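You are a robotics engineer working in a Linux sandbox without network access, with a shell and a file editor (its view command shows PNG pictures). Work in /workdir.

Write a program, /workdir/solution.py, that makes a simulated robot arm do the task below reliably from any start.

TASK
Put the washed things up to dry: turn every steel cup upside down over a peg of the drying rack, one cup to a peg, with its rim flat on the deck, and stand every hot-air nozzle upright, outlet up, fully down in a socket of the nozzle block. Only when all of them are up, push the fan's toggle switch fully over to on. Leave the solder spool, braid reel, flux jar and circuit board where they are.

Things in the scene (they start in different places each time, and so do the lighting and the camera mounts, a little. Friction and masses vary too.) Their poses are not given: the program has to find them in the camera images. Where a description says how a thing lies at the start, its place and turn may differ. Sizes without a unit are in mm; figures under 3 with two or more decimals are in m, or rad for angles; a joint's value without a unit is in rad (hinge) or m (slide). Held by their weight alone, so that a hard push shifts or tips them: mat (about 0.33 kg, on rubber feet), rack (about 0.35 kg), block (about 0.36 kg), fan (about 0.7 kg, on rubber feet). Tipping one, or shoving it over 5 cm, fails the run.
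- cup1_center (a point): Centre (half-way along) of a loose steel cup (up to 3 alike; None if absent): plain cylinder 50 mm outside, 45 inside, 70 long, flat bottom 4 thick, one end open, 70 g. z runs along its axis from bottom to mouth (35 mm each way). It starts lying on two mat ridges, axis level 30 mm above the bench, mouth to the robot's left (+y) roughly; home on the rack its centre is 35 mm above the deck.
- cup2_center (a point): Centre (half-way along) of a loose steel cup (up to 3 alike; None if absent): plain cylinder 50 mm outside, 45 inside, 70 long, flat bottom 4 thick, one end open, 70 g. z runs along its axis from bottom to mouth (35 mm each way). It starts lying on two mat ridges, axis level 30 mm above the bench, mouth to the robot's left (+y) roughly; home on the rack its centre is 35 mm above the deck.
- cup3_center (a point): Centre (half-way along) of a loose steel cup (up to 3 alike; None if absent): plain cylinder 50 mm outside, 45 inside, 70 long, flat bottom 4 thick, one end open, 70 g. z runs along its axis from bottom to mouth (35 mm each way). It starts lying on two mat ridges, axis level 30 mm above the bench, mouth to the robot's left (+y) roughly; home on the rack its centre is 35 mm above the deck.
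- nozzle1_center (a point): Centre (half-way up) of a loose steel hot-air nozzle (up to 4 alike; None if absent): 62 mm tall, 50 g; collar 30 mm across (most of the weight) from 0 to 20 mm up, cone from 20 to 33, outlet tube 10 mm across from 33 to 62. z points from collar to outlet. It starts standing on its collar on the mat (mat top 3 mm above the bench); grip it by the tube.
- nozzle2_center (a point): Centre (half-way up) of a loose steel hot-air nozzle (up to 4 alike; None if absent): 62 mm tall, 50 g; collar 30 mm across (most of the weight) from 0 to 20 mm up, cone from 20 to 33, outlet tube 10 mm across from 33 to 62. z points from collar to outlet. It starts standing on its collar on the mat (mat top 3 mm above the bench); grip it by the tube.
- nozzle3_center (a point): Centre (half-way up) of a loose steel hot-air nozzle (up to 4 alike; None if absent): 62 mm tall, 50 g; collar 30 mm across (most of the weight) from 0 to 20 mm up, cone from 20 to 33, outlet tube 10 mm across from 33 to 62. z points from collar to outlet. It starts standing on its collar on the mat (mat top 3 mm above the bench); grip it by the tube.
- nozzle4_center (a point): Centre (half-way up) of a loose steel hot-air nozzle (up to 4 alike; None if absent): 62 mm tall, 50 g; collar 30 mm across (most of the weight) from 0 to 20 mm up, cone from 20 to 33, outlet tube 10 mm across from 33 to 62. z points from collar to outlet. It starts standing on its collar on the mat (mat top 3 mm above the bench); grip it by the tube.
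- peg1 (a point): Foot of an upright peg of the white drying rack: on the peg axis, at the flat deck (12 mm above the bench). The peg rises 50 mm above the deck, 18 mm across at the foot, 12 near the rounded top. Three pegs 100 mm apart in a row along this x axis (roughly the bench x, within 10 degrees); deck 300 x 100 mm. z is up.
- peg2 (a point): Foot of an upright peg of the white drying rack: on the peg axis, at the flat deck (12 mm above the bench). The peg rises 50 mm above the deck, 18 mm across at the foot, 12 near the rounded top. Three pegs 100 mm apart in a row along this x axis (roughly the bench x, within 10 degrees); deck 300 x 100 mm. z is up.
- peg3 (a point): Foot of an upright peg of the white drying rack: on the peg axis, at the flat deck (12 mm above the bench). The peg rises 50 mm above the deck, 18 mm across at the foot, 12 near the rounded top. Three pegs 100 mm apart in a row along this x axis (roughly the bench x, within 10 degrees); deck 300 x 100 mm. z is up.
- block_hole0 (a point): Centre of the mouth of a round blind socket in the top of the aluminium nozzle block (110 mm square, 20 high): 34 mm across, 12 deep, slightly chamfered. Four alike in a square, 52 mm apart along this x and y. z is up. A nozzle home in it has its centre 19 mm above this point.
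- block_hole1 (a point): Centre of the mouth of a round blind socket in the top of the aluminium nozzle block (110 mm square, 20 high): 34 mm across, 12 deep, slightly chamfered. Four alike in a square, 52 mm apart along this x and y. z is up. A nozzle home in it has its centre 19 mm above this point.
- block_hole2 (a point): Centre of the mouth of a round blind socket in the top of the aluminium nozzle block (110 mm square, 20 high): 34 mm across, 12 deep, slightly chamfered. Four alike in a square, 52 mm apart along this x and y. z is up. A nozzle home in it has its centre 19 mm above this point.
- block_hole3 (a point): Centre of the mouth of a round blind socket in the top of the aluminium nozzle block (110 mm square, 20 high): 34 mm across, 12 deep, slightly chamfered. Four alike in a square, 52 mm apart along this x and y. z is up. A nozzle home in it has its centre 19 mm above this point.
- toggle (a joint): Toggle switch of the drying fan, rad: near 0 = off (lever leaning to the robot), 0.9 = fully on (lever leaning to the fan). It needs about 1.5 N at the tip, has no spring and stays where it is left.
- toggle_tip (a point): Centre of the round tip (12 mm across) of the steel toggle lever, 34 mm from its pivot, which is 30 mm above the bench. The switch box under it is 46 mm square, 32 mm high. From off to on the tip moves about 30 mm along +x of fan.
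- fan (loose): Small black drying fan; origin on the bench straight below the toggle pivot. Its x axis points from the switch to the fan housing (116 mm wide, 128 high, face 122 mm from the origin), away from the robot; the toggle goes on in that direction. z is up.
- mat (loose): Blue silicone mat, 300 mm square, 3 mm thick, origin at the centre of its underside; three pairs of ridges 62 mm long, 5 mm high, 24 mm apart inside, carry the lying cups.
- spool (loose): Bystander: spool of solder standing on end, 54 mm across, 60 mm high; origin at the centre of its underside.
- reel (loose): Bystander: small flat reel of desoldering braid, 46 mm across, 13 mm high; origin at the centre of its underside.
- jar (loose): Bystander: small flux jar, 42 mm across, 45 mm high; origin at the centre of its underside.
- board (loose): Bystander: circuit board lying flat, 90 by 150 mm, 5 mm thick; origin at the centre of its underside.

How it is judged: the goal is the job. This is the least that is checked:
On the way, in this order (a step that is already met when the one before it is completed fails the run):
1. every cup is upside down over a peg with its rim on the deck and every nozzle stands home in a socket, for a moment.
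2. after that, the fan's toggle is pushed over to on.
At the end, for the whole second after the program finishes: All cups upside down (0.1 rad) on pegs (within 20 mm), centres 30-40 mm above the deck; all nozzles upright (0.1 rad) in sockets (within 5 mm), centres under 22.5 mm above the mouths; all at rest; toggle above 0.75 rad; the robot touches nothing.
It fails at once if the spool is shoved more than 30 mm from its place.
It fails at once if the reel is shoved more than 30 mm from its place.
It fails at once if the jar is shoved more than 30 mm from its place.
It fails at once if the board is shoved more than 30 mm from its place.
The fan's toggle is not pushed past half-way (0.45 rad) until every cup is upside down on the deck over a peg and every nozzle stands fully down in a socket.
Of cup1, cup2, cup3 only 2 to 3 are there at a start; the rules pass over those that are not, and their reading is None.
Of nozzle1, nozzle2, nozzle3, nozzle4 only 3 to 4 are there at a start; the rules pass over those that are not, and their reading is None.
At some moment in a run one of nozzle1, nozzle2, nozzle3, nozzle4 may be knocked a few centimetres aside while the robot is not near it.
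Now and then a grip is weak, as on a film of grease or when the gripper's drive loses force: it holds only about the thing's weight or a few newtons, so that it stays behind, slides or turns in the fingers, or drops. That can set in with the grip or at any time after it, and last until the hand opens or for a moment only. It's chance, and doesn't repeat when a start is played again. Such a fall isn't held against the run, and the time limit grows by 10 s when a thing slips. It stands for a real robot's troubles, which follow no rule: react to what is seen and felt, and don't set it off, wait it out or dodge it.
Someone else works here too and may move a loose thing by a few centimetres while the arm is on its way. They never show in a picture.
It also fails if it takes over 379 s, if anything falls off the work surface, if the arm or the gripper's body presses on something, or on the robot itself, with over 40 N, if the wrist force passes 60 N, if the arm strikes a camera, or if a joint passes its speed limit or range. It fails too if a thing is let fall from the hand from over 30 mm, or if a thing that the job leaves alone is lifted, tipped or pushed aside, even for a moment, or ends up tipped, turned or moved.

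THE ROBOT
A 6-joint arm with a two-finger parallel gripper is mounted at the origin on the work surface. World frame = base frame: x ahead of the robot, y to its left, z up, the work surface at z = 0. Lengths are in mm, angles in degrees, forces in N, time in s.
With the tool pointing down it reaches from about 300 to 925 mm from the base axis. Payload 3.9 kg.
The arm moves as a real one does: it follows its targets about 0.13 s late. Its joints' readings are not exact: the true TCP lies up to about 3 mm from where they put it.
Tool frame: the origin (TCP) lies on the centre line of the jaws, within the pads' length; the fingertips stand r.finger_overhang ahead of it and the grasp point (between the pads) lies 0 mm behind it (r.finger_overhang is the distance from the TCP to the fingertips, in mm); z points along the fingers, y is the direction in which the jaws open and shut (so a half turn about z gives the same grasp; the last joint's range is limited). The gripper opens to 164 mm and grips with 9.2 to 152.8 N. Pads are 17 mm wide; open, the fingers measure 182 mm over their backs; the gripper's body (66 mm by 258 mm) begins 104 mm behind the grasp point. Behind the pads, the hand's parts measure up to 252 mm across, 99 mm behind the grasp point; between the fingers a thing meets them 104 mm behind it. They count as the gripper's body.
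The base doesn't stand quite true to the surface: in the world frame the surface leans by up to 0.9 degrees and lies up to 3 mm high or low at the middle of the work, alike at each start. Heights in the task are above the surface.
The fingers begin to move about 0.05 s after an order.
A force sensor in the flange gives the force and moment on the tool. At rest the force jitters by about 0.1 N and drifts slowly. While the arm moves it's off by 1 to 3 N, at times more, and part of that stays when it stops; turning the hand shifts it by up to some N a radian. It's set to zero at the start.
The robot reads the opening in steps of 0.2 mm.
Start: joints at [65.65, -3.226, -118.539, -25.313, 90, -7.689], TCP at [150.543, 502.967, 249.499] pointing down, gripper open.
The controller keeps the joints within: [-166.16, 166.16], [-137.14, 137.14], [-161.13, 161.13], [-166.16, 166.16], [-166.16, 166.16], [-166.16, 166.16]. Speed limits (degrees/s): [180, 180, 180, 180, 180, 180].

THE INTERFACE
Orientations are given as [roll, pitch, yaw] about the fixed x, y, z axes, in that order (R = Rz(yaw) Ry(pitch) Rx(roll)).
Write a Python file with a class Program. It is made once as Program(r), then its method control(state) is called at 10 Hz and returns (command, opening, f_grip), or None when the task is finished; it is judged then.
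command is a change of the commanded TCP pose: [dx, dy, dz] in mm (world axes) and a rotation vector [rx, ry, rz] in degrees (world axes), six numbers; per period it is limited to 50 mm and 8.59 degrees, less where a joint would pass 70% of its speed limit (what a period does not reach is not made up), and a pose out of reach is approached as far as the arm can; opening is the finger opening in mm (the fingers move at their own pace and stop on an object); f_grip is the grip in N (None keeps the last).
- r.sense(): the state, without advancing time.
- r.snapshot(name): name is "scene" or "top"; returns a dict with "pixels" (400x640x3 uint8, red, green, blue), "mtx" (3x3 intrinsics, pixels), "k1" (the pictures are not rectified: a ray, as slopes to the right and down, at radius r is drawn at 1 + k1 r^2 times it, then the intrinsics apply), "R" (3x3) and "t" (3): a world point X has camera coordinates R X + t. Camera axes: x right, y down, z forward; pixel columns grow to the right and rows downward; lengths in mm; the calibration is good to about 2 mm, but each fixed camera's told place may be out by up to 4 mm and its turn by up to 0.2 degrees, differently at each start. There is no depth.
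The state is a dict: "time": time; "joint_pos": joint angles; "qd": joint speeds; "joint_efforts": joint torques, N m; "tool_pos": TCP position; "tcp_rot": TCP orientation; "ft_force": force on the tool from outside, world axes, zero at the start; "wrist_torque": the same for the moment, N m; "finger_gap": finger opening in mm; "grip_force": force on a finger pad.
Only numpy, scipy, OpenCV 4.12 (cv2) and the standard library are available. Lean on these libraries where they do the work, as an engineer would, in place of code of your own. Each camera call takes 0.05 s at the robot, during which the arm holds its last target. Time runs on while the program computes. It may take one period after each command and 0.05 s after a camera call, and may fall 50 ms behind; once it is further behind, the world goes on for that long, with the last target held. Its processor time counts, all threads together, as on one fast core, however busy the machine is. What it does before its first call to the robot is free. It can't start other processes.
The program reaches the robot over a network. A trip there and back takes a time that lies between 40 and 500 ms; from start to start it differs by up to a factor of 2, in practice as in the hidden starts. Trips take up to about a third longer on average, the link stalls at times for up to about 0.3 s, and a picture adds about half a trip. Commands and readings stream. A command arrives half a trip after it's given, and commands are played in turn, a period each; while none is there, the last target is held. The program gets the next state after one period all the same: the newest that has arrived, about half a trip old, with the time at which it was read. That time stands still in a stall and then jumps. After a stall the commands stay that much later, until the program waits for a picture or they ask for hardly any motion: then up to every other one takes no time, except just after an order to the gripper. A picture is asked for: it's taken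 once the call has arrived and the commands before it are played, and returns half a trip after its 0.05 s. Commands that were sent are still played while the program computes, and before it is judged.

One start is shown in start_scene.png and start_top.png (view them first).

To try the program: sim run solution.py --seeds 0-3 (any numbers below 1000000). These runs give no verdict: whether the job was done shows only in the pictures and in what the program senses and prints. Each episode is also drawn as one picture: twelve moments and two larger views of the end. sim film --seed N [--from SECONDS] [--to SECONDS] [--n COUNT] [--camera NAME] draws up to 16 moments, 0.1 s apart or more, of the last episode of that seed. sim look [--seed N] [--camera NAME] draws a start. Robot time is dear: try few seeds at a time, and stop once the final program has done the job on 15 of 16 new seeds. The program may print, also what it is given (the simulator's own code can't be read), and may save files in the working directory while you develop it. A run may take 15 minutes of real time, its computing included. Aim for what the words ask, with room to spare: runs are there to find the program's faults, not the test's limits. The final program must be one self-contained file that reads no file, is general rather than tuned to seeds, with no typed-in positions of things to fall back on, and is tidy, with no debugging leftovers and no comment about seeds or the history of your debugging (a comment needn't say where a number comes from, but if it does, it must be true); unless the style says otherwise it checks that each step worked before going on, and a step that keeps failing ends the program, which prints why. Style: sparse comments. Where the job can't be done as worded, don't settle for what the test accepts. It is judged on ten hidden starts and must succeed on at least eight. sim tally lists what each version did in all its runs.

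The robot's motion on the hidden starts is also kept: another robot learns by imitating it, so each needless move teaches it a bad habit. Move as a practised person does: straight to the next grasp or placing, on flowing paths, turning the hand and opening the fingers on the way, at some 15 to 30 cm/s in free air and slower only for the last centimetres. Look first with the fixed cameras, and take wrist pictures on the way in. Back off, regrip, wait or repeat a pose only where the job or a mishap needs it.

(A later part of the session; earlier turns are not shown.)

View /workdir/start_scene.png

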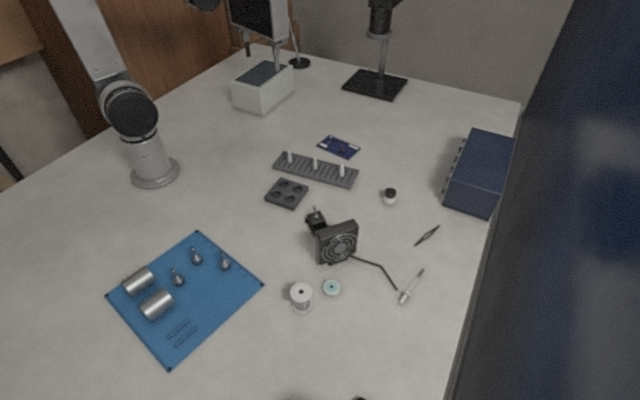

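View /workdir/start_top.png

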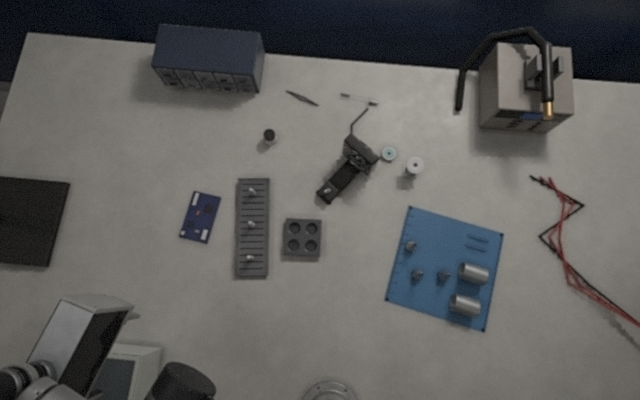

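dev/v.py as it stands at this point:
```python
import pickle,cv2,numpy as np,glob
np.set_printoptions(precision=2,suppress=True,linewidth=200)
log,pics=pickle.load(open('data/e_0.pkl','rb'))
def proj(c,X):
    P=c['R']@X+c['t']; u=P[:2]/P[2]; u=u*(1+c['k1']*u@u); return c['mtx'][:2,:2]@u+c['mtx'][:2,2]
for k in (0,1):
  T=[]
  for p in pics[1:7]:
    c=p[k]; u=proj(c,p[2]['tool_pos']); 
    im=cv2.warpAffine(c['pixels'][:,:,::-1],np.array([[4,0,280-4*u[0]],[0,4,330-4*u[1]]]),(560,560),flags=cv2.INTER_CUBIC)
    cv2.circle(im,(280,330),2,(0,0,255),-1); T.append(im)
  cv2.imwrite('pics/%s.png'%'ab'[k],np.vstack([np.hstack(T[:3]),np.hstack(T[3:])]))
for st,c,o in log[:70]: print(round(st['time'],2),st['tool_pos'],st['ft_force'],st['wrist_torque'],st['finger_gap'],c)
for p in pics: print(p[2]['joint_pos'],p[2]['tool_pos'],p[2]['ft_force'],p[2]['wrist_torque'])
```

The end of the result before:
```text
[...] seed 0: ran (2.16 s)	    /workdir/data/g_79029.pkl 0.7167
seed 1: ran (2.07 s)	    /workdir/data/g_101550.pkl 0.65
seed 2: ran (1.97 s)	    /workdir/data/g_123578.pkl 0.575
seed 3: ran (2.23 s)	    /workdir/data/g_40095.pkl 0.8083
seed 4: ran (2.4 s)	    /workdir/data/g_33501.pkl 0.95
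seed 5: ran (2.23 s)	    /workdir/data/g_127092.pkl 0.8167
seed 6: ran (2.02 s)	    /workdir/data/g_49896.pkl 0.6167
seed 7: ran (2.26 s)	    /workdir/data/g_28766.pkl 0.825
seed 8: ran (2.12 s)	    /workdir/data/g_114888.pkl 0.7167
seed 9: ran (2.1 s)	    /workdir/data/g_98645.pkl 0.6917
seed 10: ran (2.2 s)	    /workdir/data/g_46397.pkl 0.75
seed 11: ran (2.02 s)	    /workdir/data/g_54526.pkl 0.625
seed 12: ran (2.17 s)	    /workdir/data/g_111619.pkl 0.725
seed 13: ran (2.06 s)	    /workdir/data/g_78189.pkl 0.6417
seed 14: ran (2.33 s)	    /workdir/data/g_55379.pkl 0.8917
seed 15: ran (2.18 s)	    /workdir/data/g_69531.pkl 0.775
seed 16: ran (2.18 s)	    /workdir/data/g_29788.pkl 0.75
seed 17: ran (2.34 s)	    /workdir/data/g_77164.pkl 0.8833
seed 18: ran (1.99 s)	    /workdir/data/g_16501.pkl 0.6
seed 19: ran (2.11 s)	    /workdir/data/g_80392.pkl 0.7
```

```bash
cd /workdir; i=0; for f in 79029 101550 123578 40095 33501 127092 49896 28766 114888 98645 46397 54526 111619 78189 55379 69531 29788 77164 16501 80392; do mv data/g_$f.pkl data/s$i.pkl; i=$((i+1)); done
cat > dev/v.py <<'E'
import pickle,cv2,numpy as np,glob
def proj(c,X):
    P=X@c['R'].T+c['t']; u=P[...,:2]/P[...,2:]; u=u*(1+c['k1']*(u*u).sum(-1,keepdims=True)); return u@c['mtx'][:2,:2].T+c['mtx'][:2,2]
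xs=np.arange(900,200,-2.);ys=np.arange(480,-540,-2.)
X=np.stack([*np.meshgrid(xs,ys,indexing='ij'),np.zeros((len(xs),len(ys)))],-1)
for k in (0,1):
  T=[]
  for i in range(20):
    c=pickle.load(open('data/s%d.pkl'%i,'rb'))[k]
    u=proj(c,X).astype(np.float32)
    im=cv2.remap(c['pixels'][:,:,::-1],u[...,0],u[...,1],cv2.INTER_CUBIC) if k==0 else cv2.resize(c['pixels'][100:380,50:458,::-1],(510,350))
    im=cv2.convertScaleAbs(im,alpha=1.4)
    cv2.putText(im,str(i),(5,20),0,.7,(0,0,255),2);T.append(im)
  cv2.imwrite('pics/%s.png'%'ab'[k],np.vstack([np.hstack(T[j:j+4]) for j in range(0,20,4)]))
E
python3 dev/v.py
```

View /workdir/pics/a.png

View /workdir/pics/b.png

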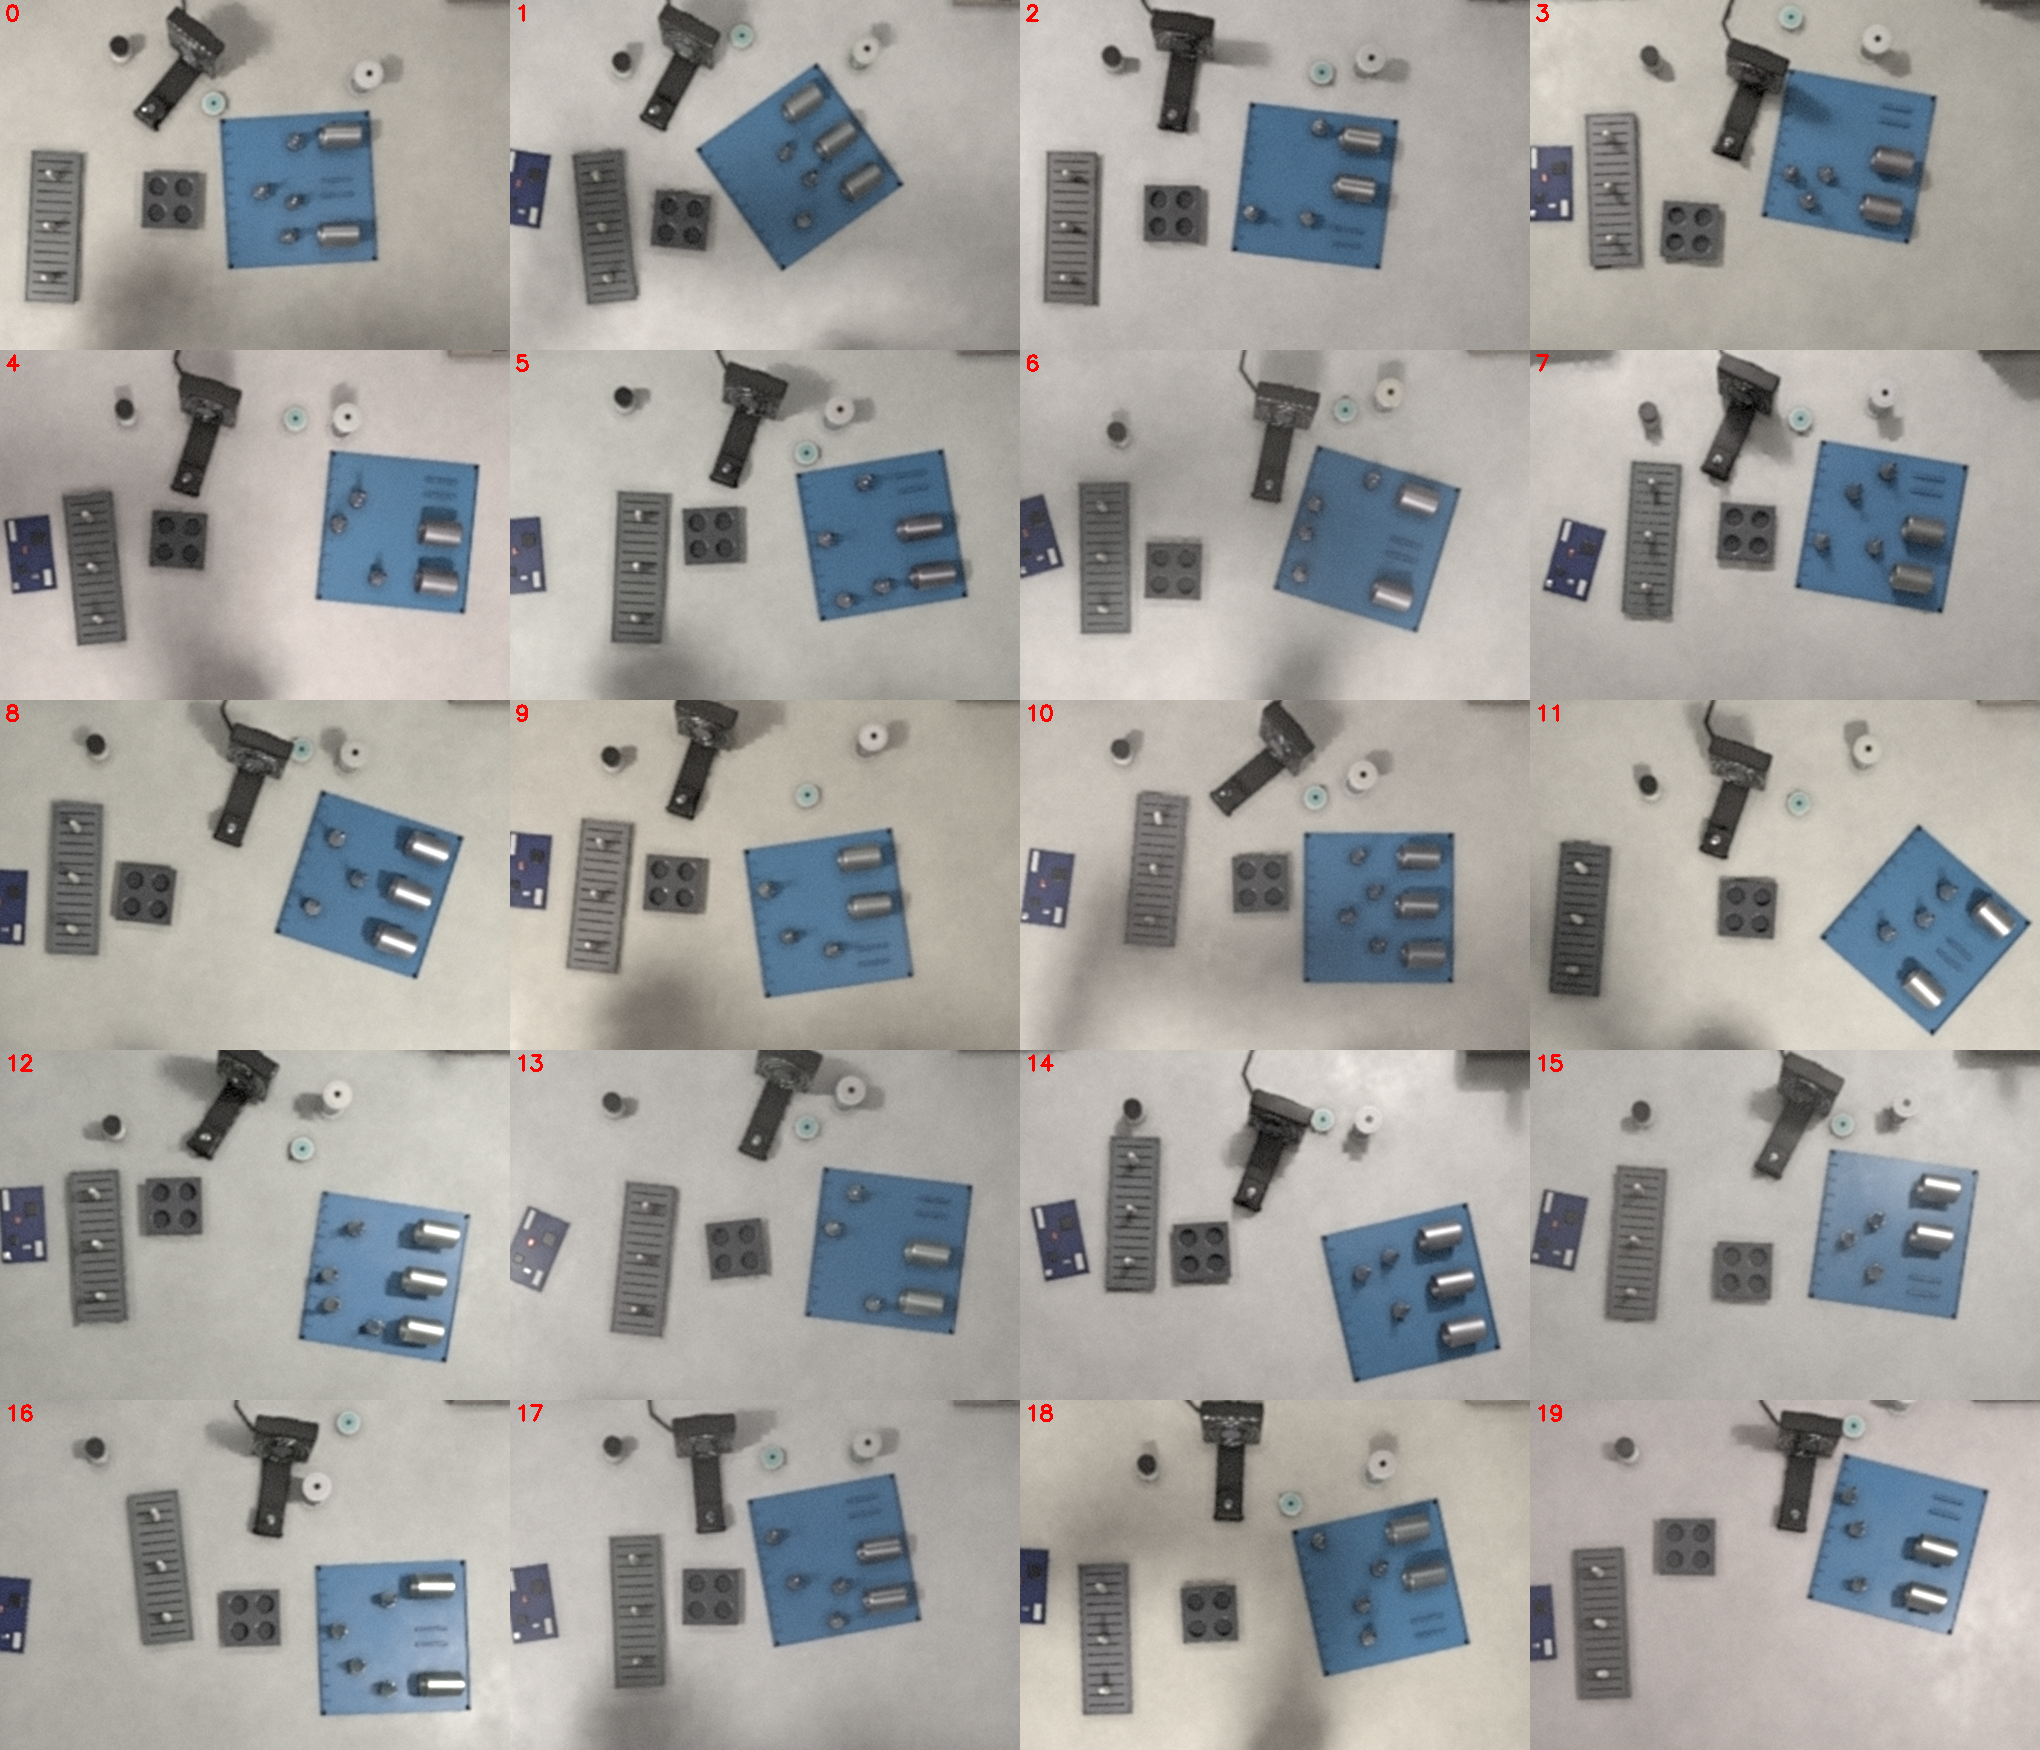

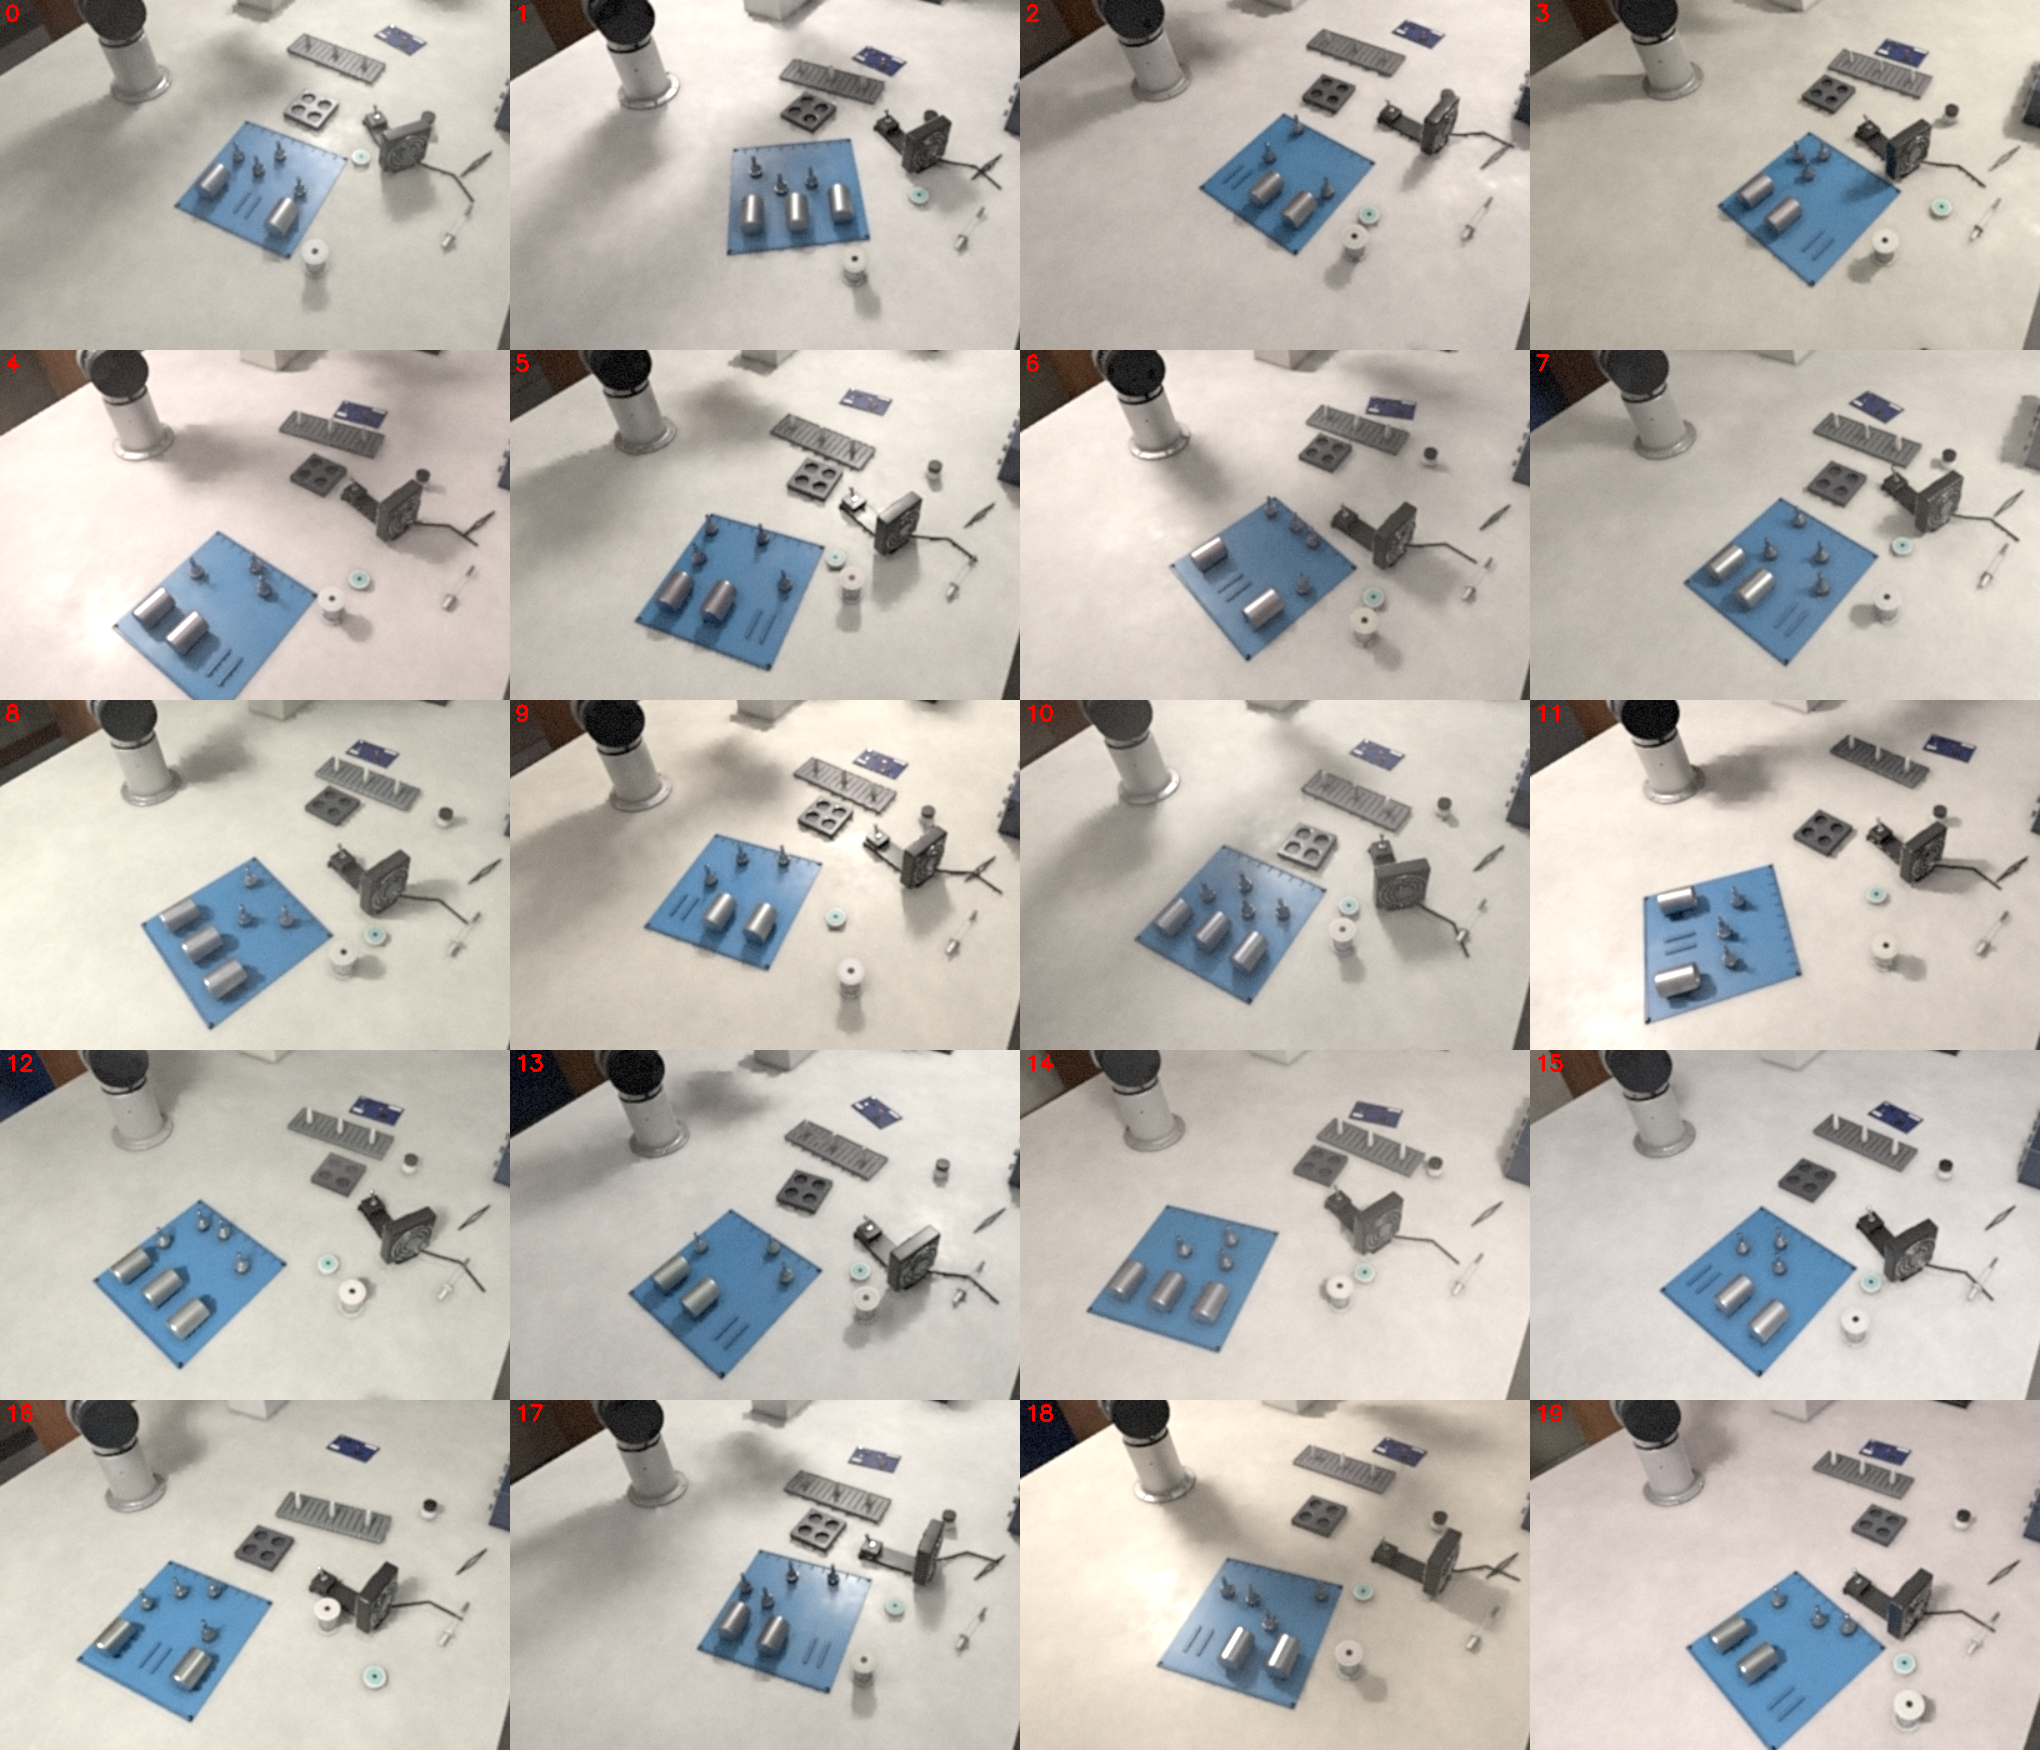

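```bash
cd /workdir; cat > dev/touch.py <<'E'
import numpy as np, pickle, os
from scipy.spatial.transform import Rotation as Ro
def ori(yaw,tilt=0):
    return Ro.from_euler('z',yaw,degrees=True)*Ro.from_euler('y',tilt,degrees=True)*Ro.from_euler('x',180,degrees=True)
class Program:
    def __init__(s, r):
        s.r=r; s.g=None; s.log=[]; s.pics=[]; s.open=164
    def snap(s):
        s.pics.append((s.r.snapshot('top'),s.r.snapshot('scene'),s.r.sense()))
    def go(s,p,R,wait=0):
        p=np.array(p,float); d=p-s.p; w=(R*s.R.inv()).as_rotvec(degrees=True)
        n=int(max(np.linalg.norm(d)/22,np.linalg.norm(w)/4,4))
        u=np.linspace(0,1,n+1); u=3*u*u-2*u**3
        for k in np.diff(u): yield np.r_[d*k,w*k]
        s.p=p; s.R=R
        for i in range(wait): yield np.zeros(6)
    def run(s):
        s.snap()
        s.open=20
        for p,y in [((680,360),100),((380,110),100),((330,-400),60),((620,-480),60)]:
            yield from s.go((*p,150),ori(y))
            yield from s.go((*p,22),ori(y),6)
            f0=s.st['ft_force'][2]; out=[]
            while s.st['ft_force'][2]-f0<4 and s.p[2]>0:
                s.p[2]-=.4; yield np.array([0,0,-.4,0,0,0]); out.append((s.p[2],s.st['tool_pos'][2],s.st['ft_force'][2]-f0))
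            for i in range(6):
                yield np.zeros(6); out.append((s.p[2],s.st['tool_pos'][2],s.st['ft_force'][2]-f0))
            print(p,np.array(out[-12:]).T.round(2)); s.snap()
            yield from s.go((*p,150),ori(y))
    def control(s, st):
        s.st=st
        if s.g is None:
            s.p=st['tool_pos'].copy(); s.R=Ro.from_euler('xyz',st['tcp_rot'],degrees=True); s.g=s.run()
        c=next(s.g,None)
        s.log.append((st,c,s.open))
        if c is None:
            f='/workdir/data/t_%d.pkl'%abs(s.pics[0][0]['t'][0]); print(f)
            pickle.dump((s.log,s.pics),open(f,'wb')); return None
        return c,s.open,20
E
sim run dev/touch.py --seeds 0
cat > dev/v.py <<'E'
import pickle,cv2,numpy as np,glob
T=[]
for i in (1,6,10,14):
  d=pickle.load(open('data/s%d.pkl'%i,'rb')); row=[]
  for k in (0,1):
    p=d[k]['pixels'].astype(np.float32); p=p[170:330,340:500] if k==0 else p[180:340,150:310]
    p=cv2.GaussianBlur(p,(0,0),.5)
    b=np.log((p[...,2]+5)/(p[...,0]+5))
    row+=[cv2.resize(np.clip(p[...,::-1]*1.5,0,255).astype(np.uint8),None,fx=3,fy=3,interpolation=2),cv2.resize(np.repeat(np.clip(40+b*200,0,255).astype(np.uint8)[...,None],3,2),None,fx=3,fy=3,interpolation=2)]
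  T.append(np.hstack(row))
cv2.imwrite('pics/a.png',np.vstack(T))
E
python3 dev/v.py
```

View /workdir/pics/a.png

```text
seed 0: stopped at 15.81 s: the force at the wrist passed 60 N (15.81 s)
  peaks (forces smoothed over 0.04 s; joint_speed as a share of its limit): {'wrist_N': 60.99, 'joint_speed': 0.65}
  printed:
    (680, 360) [[1.200e+01 1.160e+01 1.120e+01 1.080e+01 1.040e+01 1.000e+01 1.000e+01
      1.000e+01 1.000e+01 1.000e+01 1.000e+01 1.000e+01]
     [1.382e+01 1.347e+01 1.301e+01 1.267e+01 1.222e+01 1.208e+01 1.209e+01
      1.204e+01 1.204e+01 1.206e+01 1.203e+01 1.201e+01]
     [2.000e-02 4.800e-01 3.000e-01 5.300e-01 5.000e-02 7.860e+00 1.422e+01
      2.102e+01 2.711e+01 3.106e+01 3.181e+01 3.210e+01]]
seed 0 drawn, picture: /workdir/pics/film_24_0.png
1 run
```

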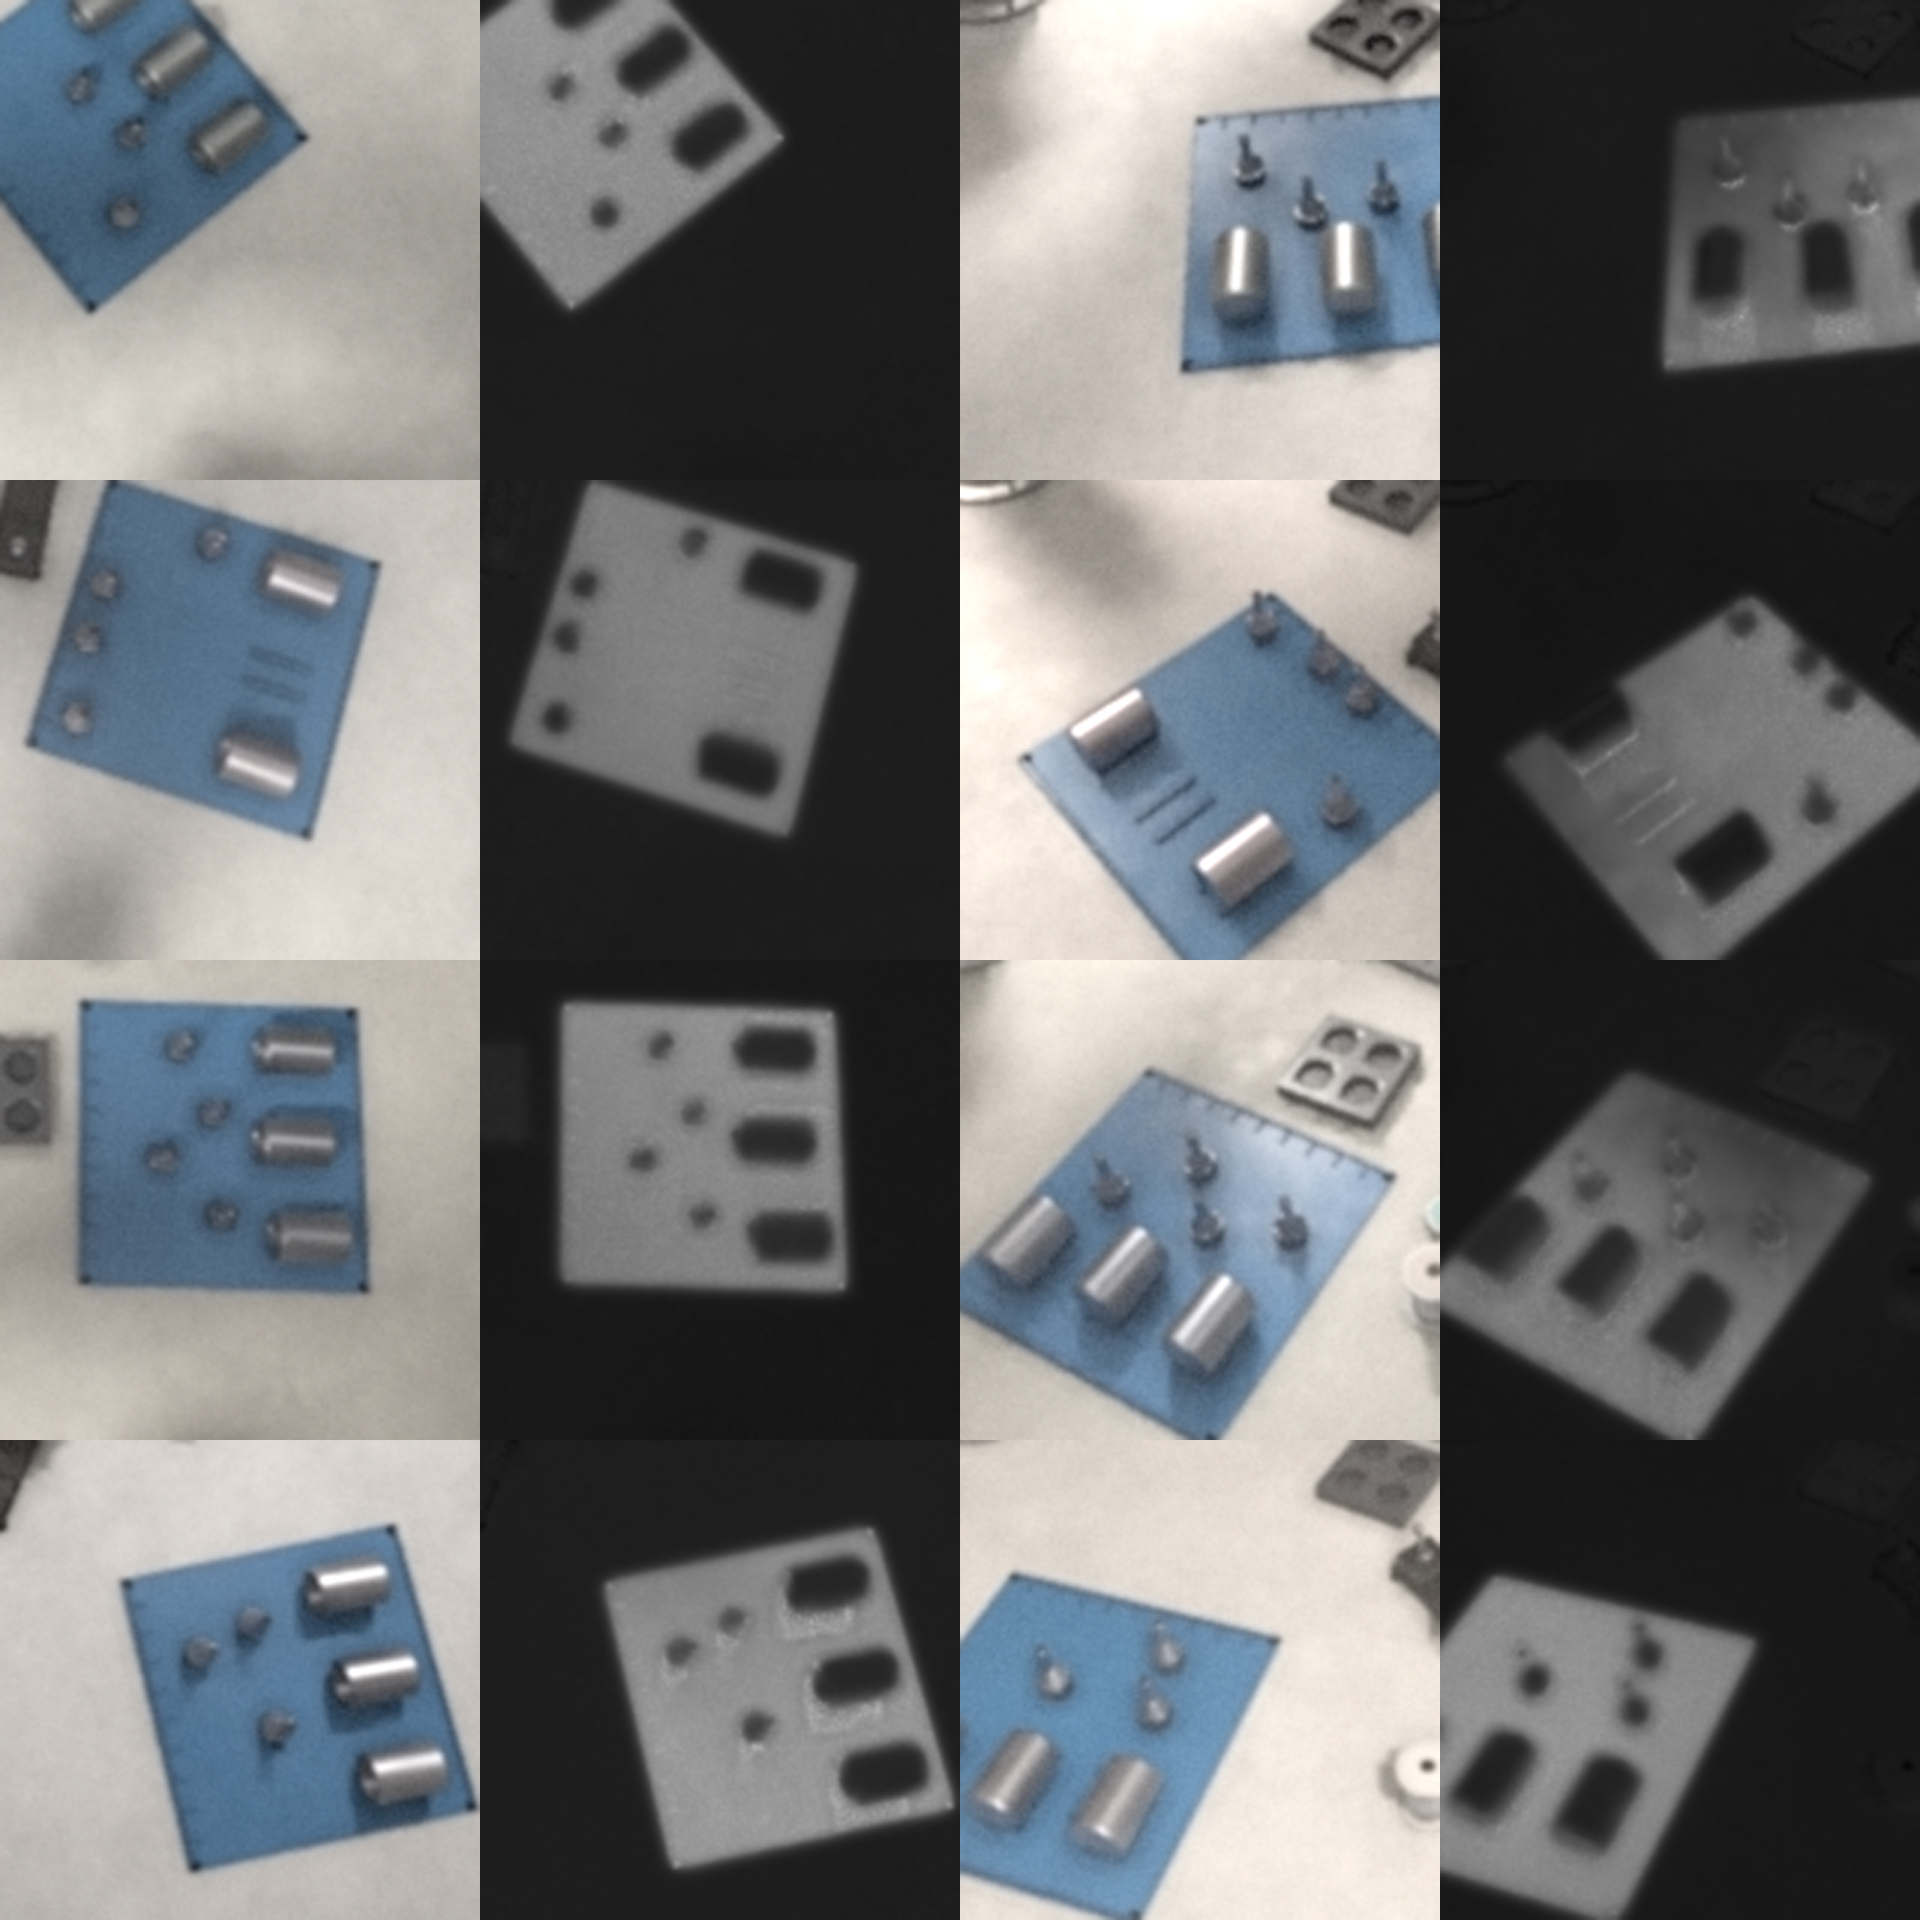

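```bash
cd /workdir; sim film --seed 0 --from 10 --to 15.8 --n 8
```

View /workdir/pics/film_24_0.png

```text
picture: /workdir/pics/part_0_0.png
```

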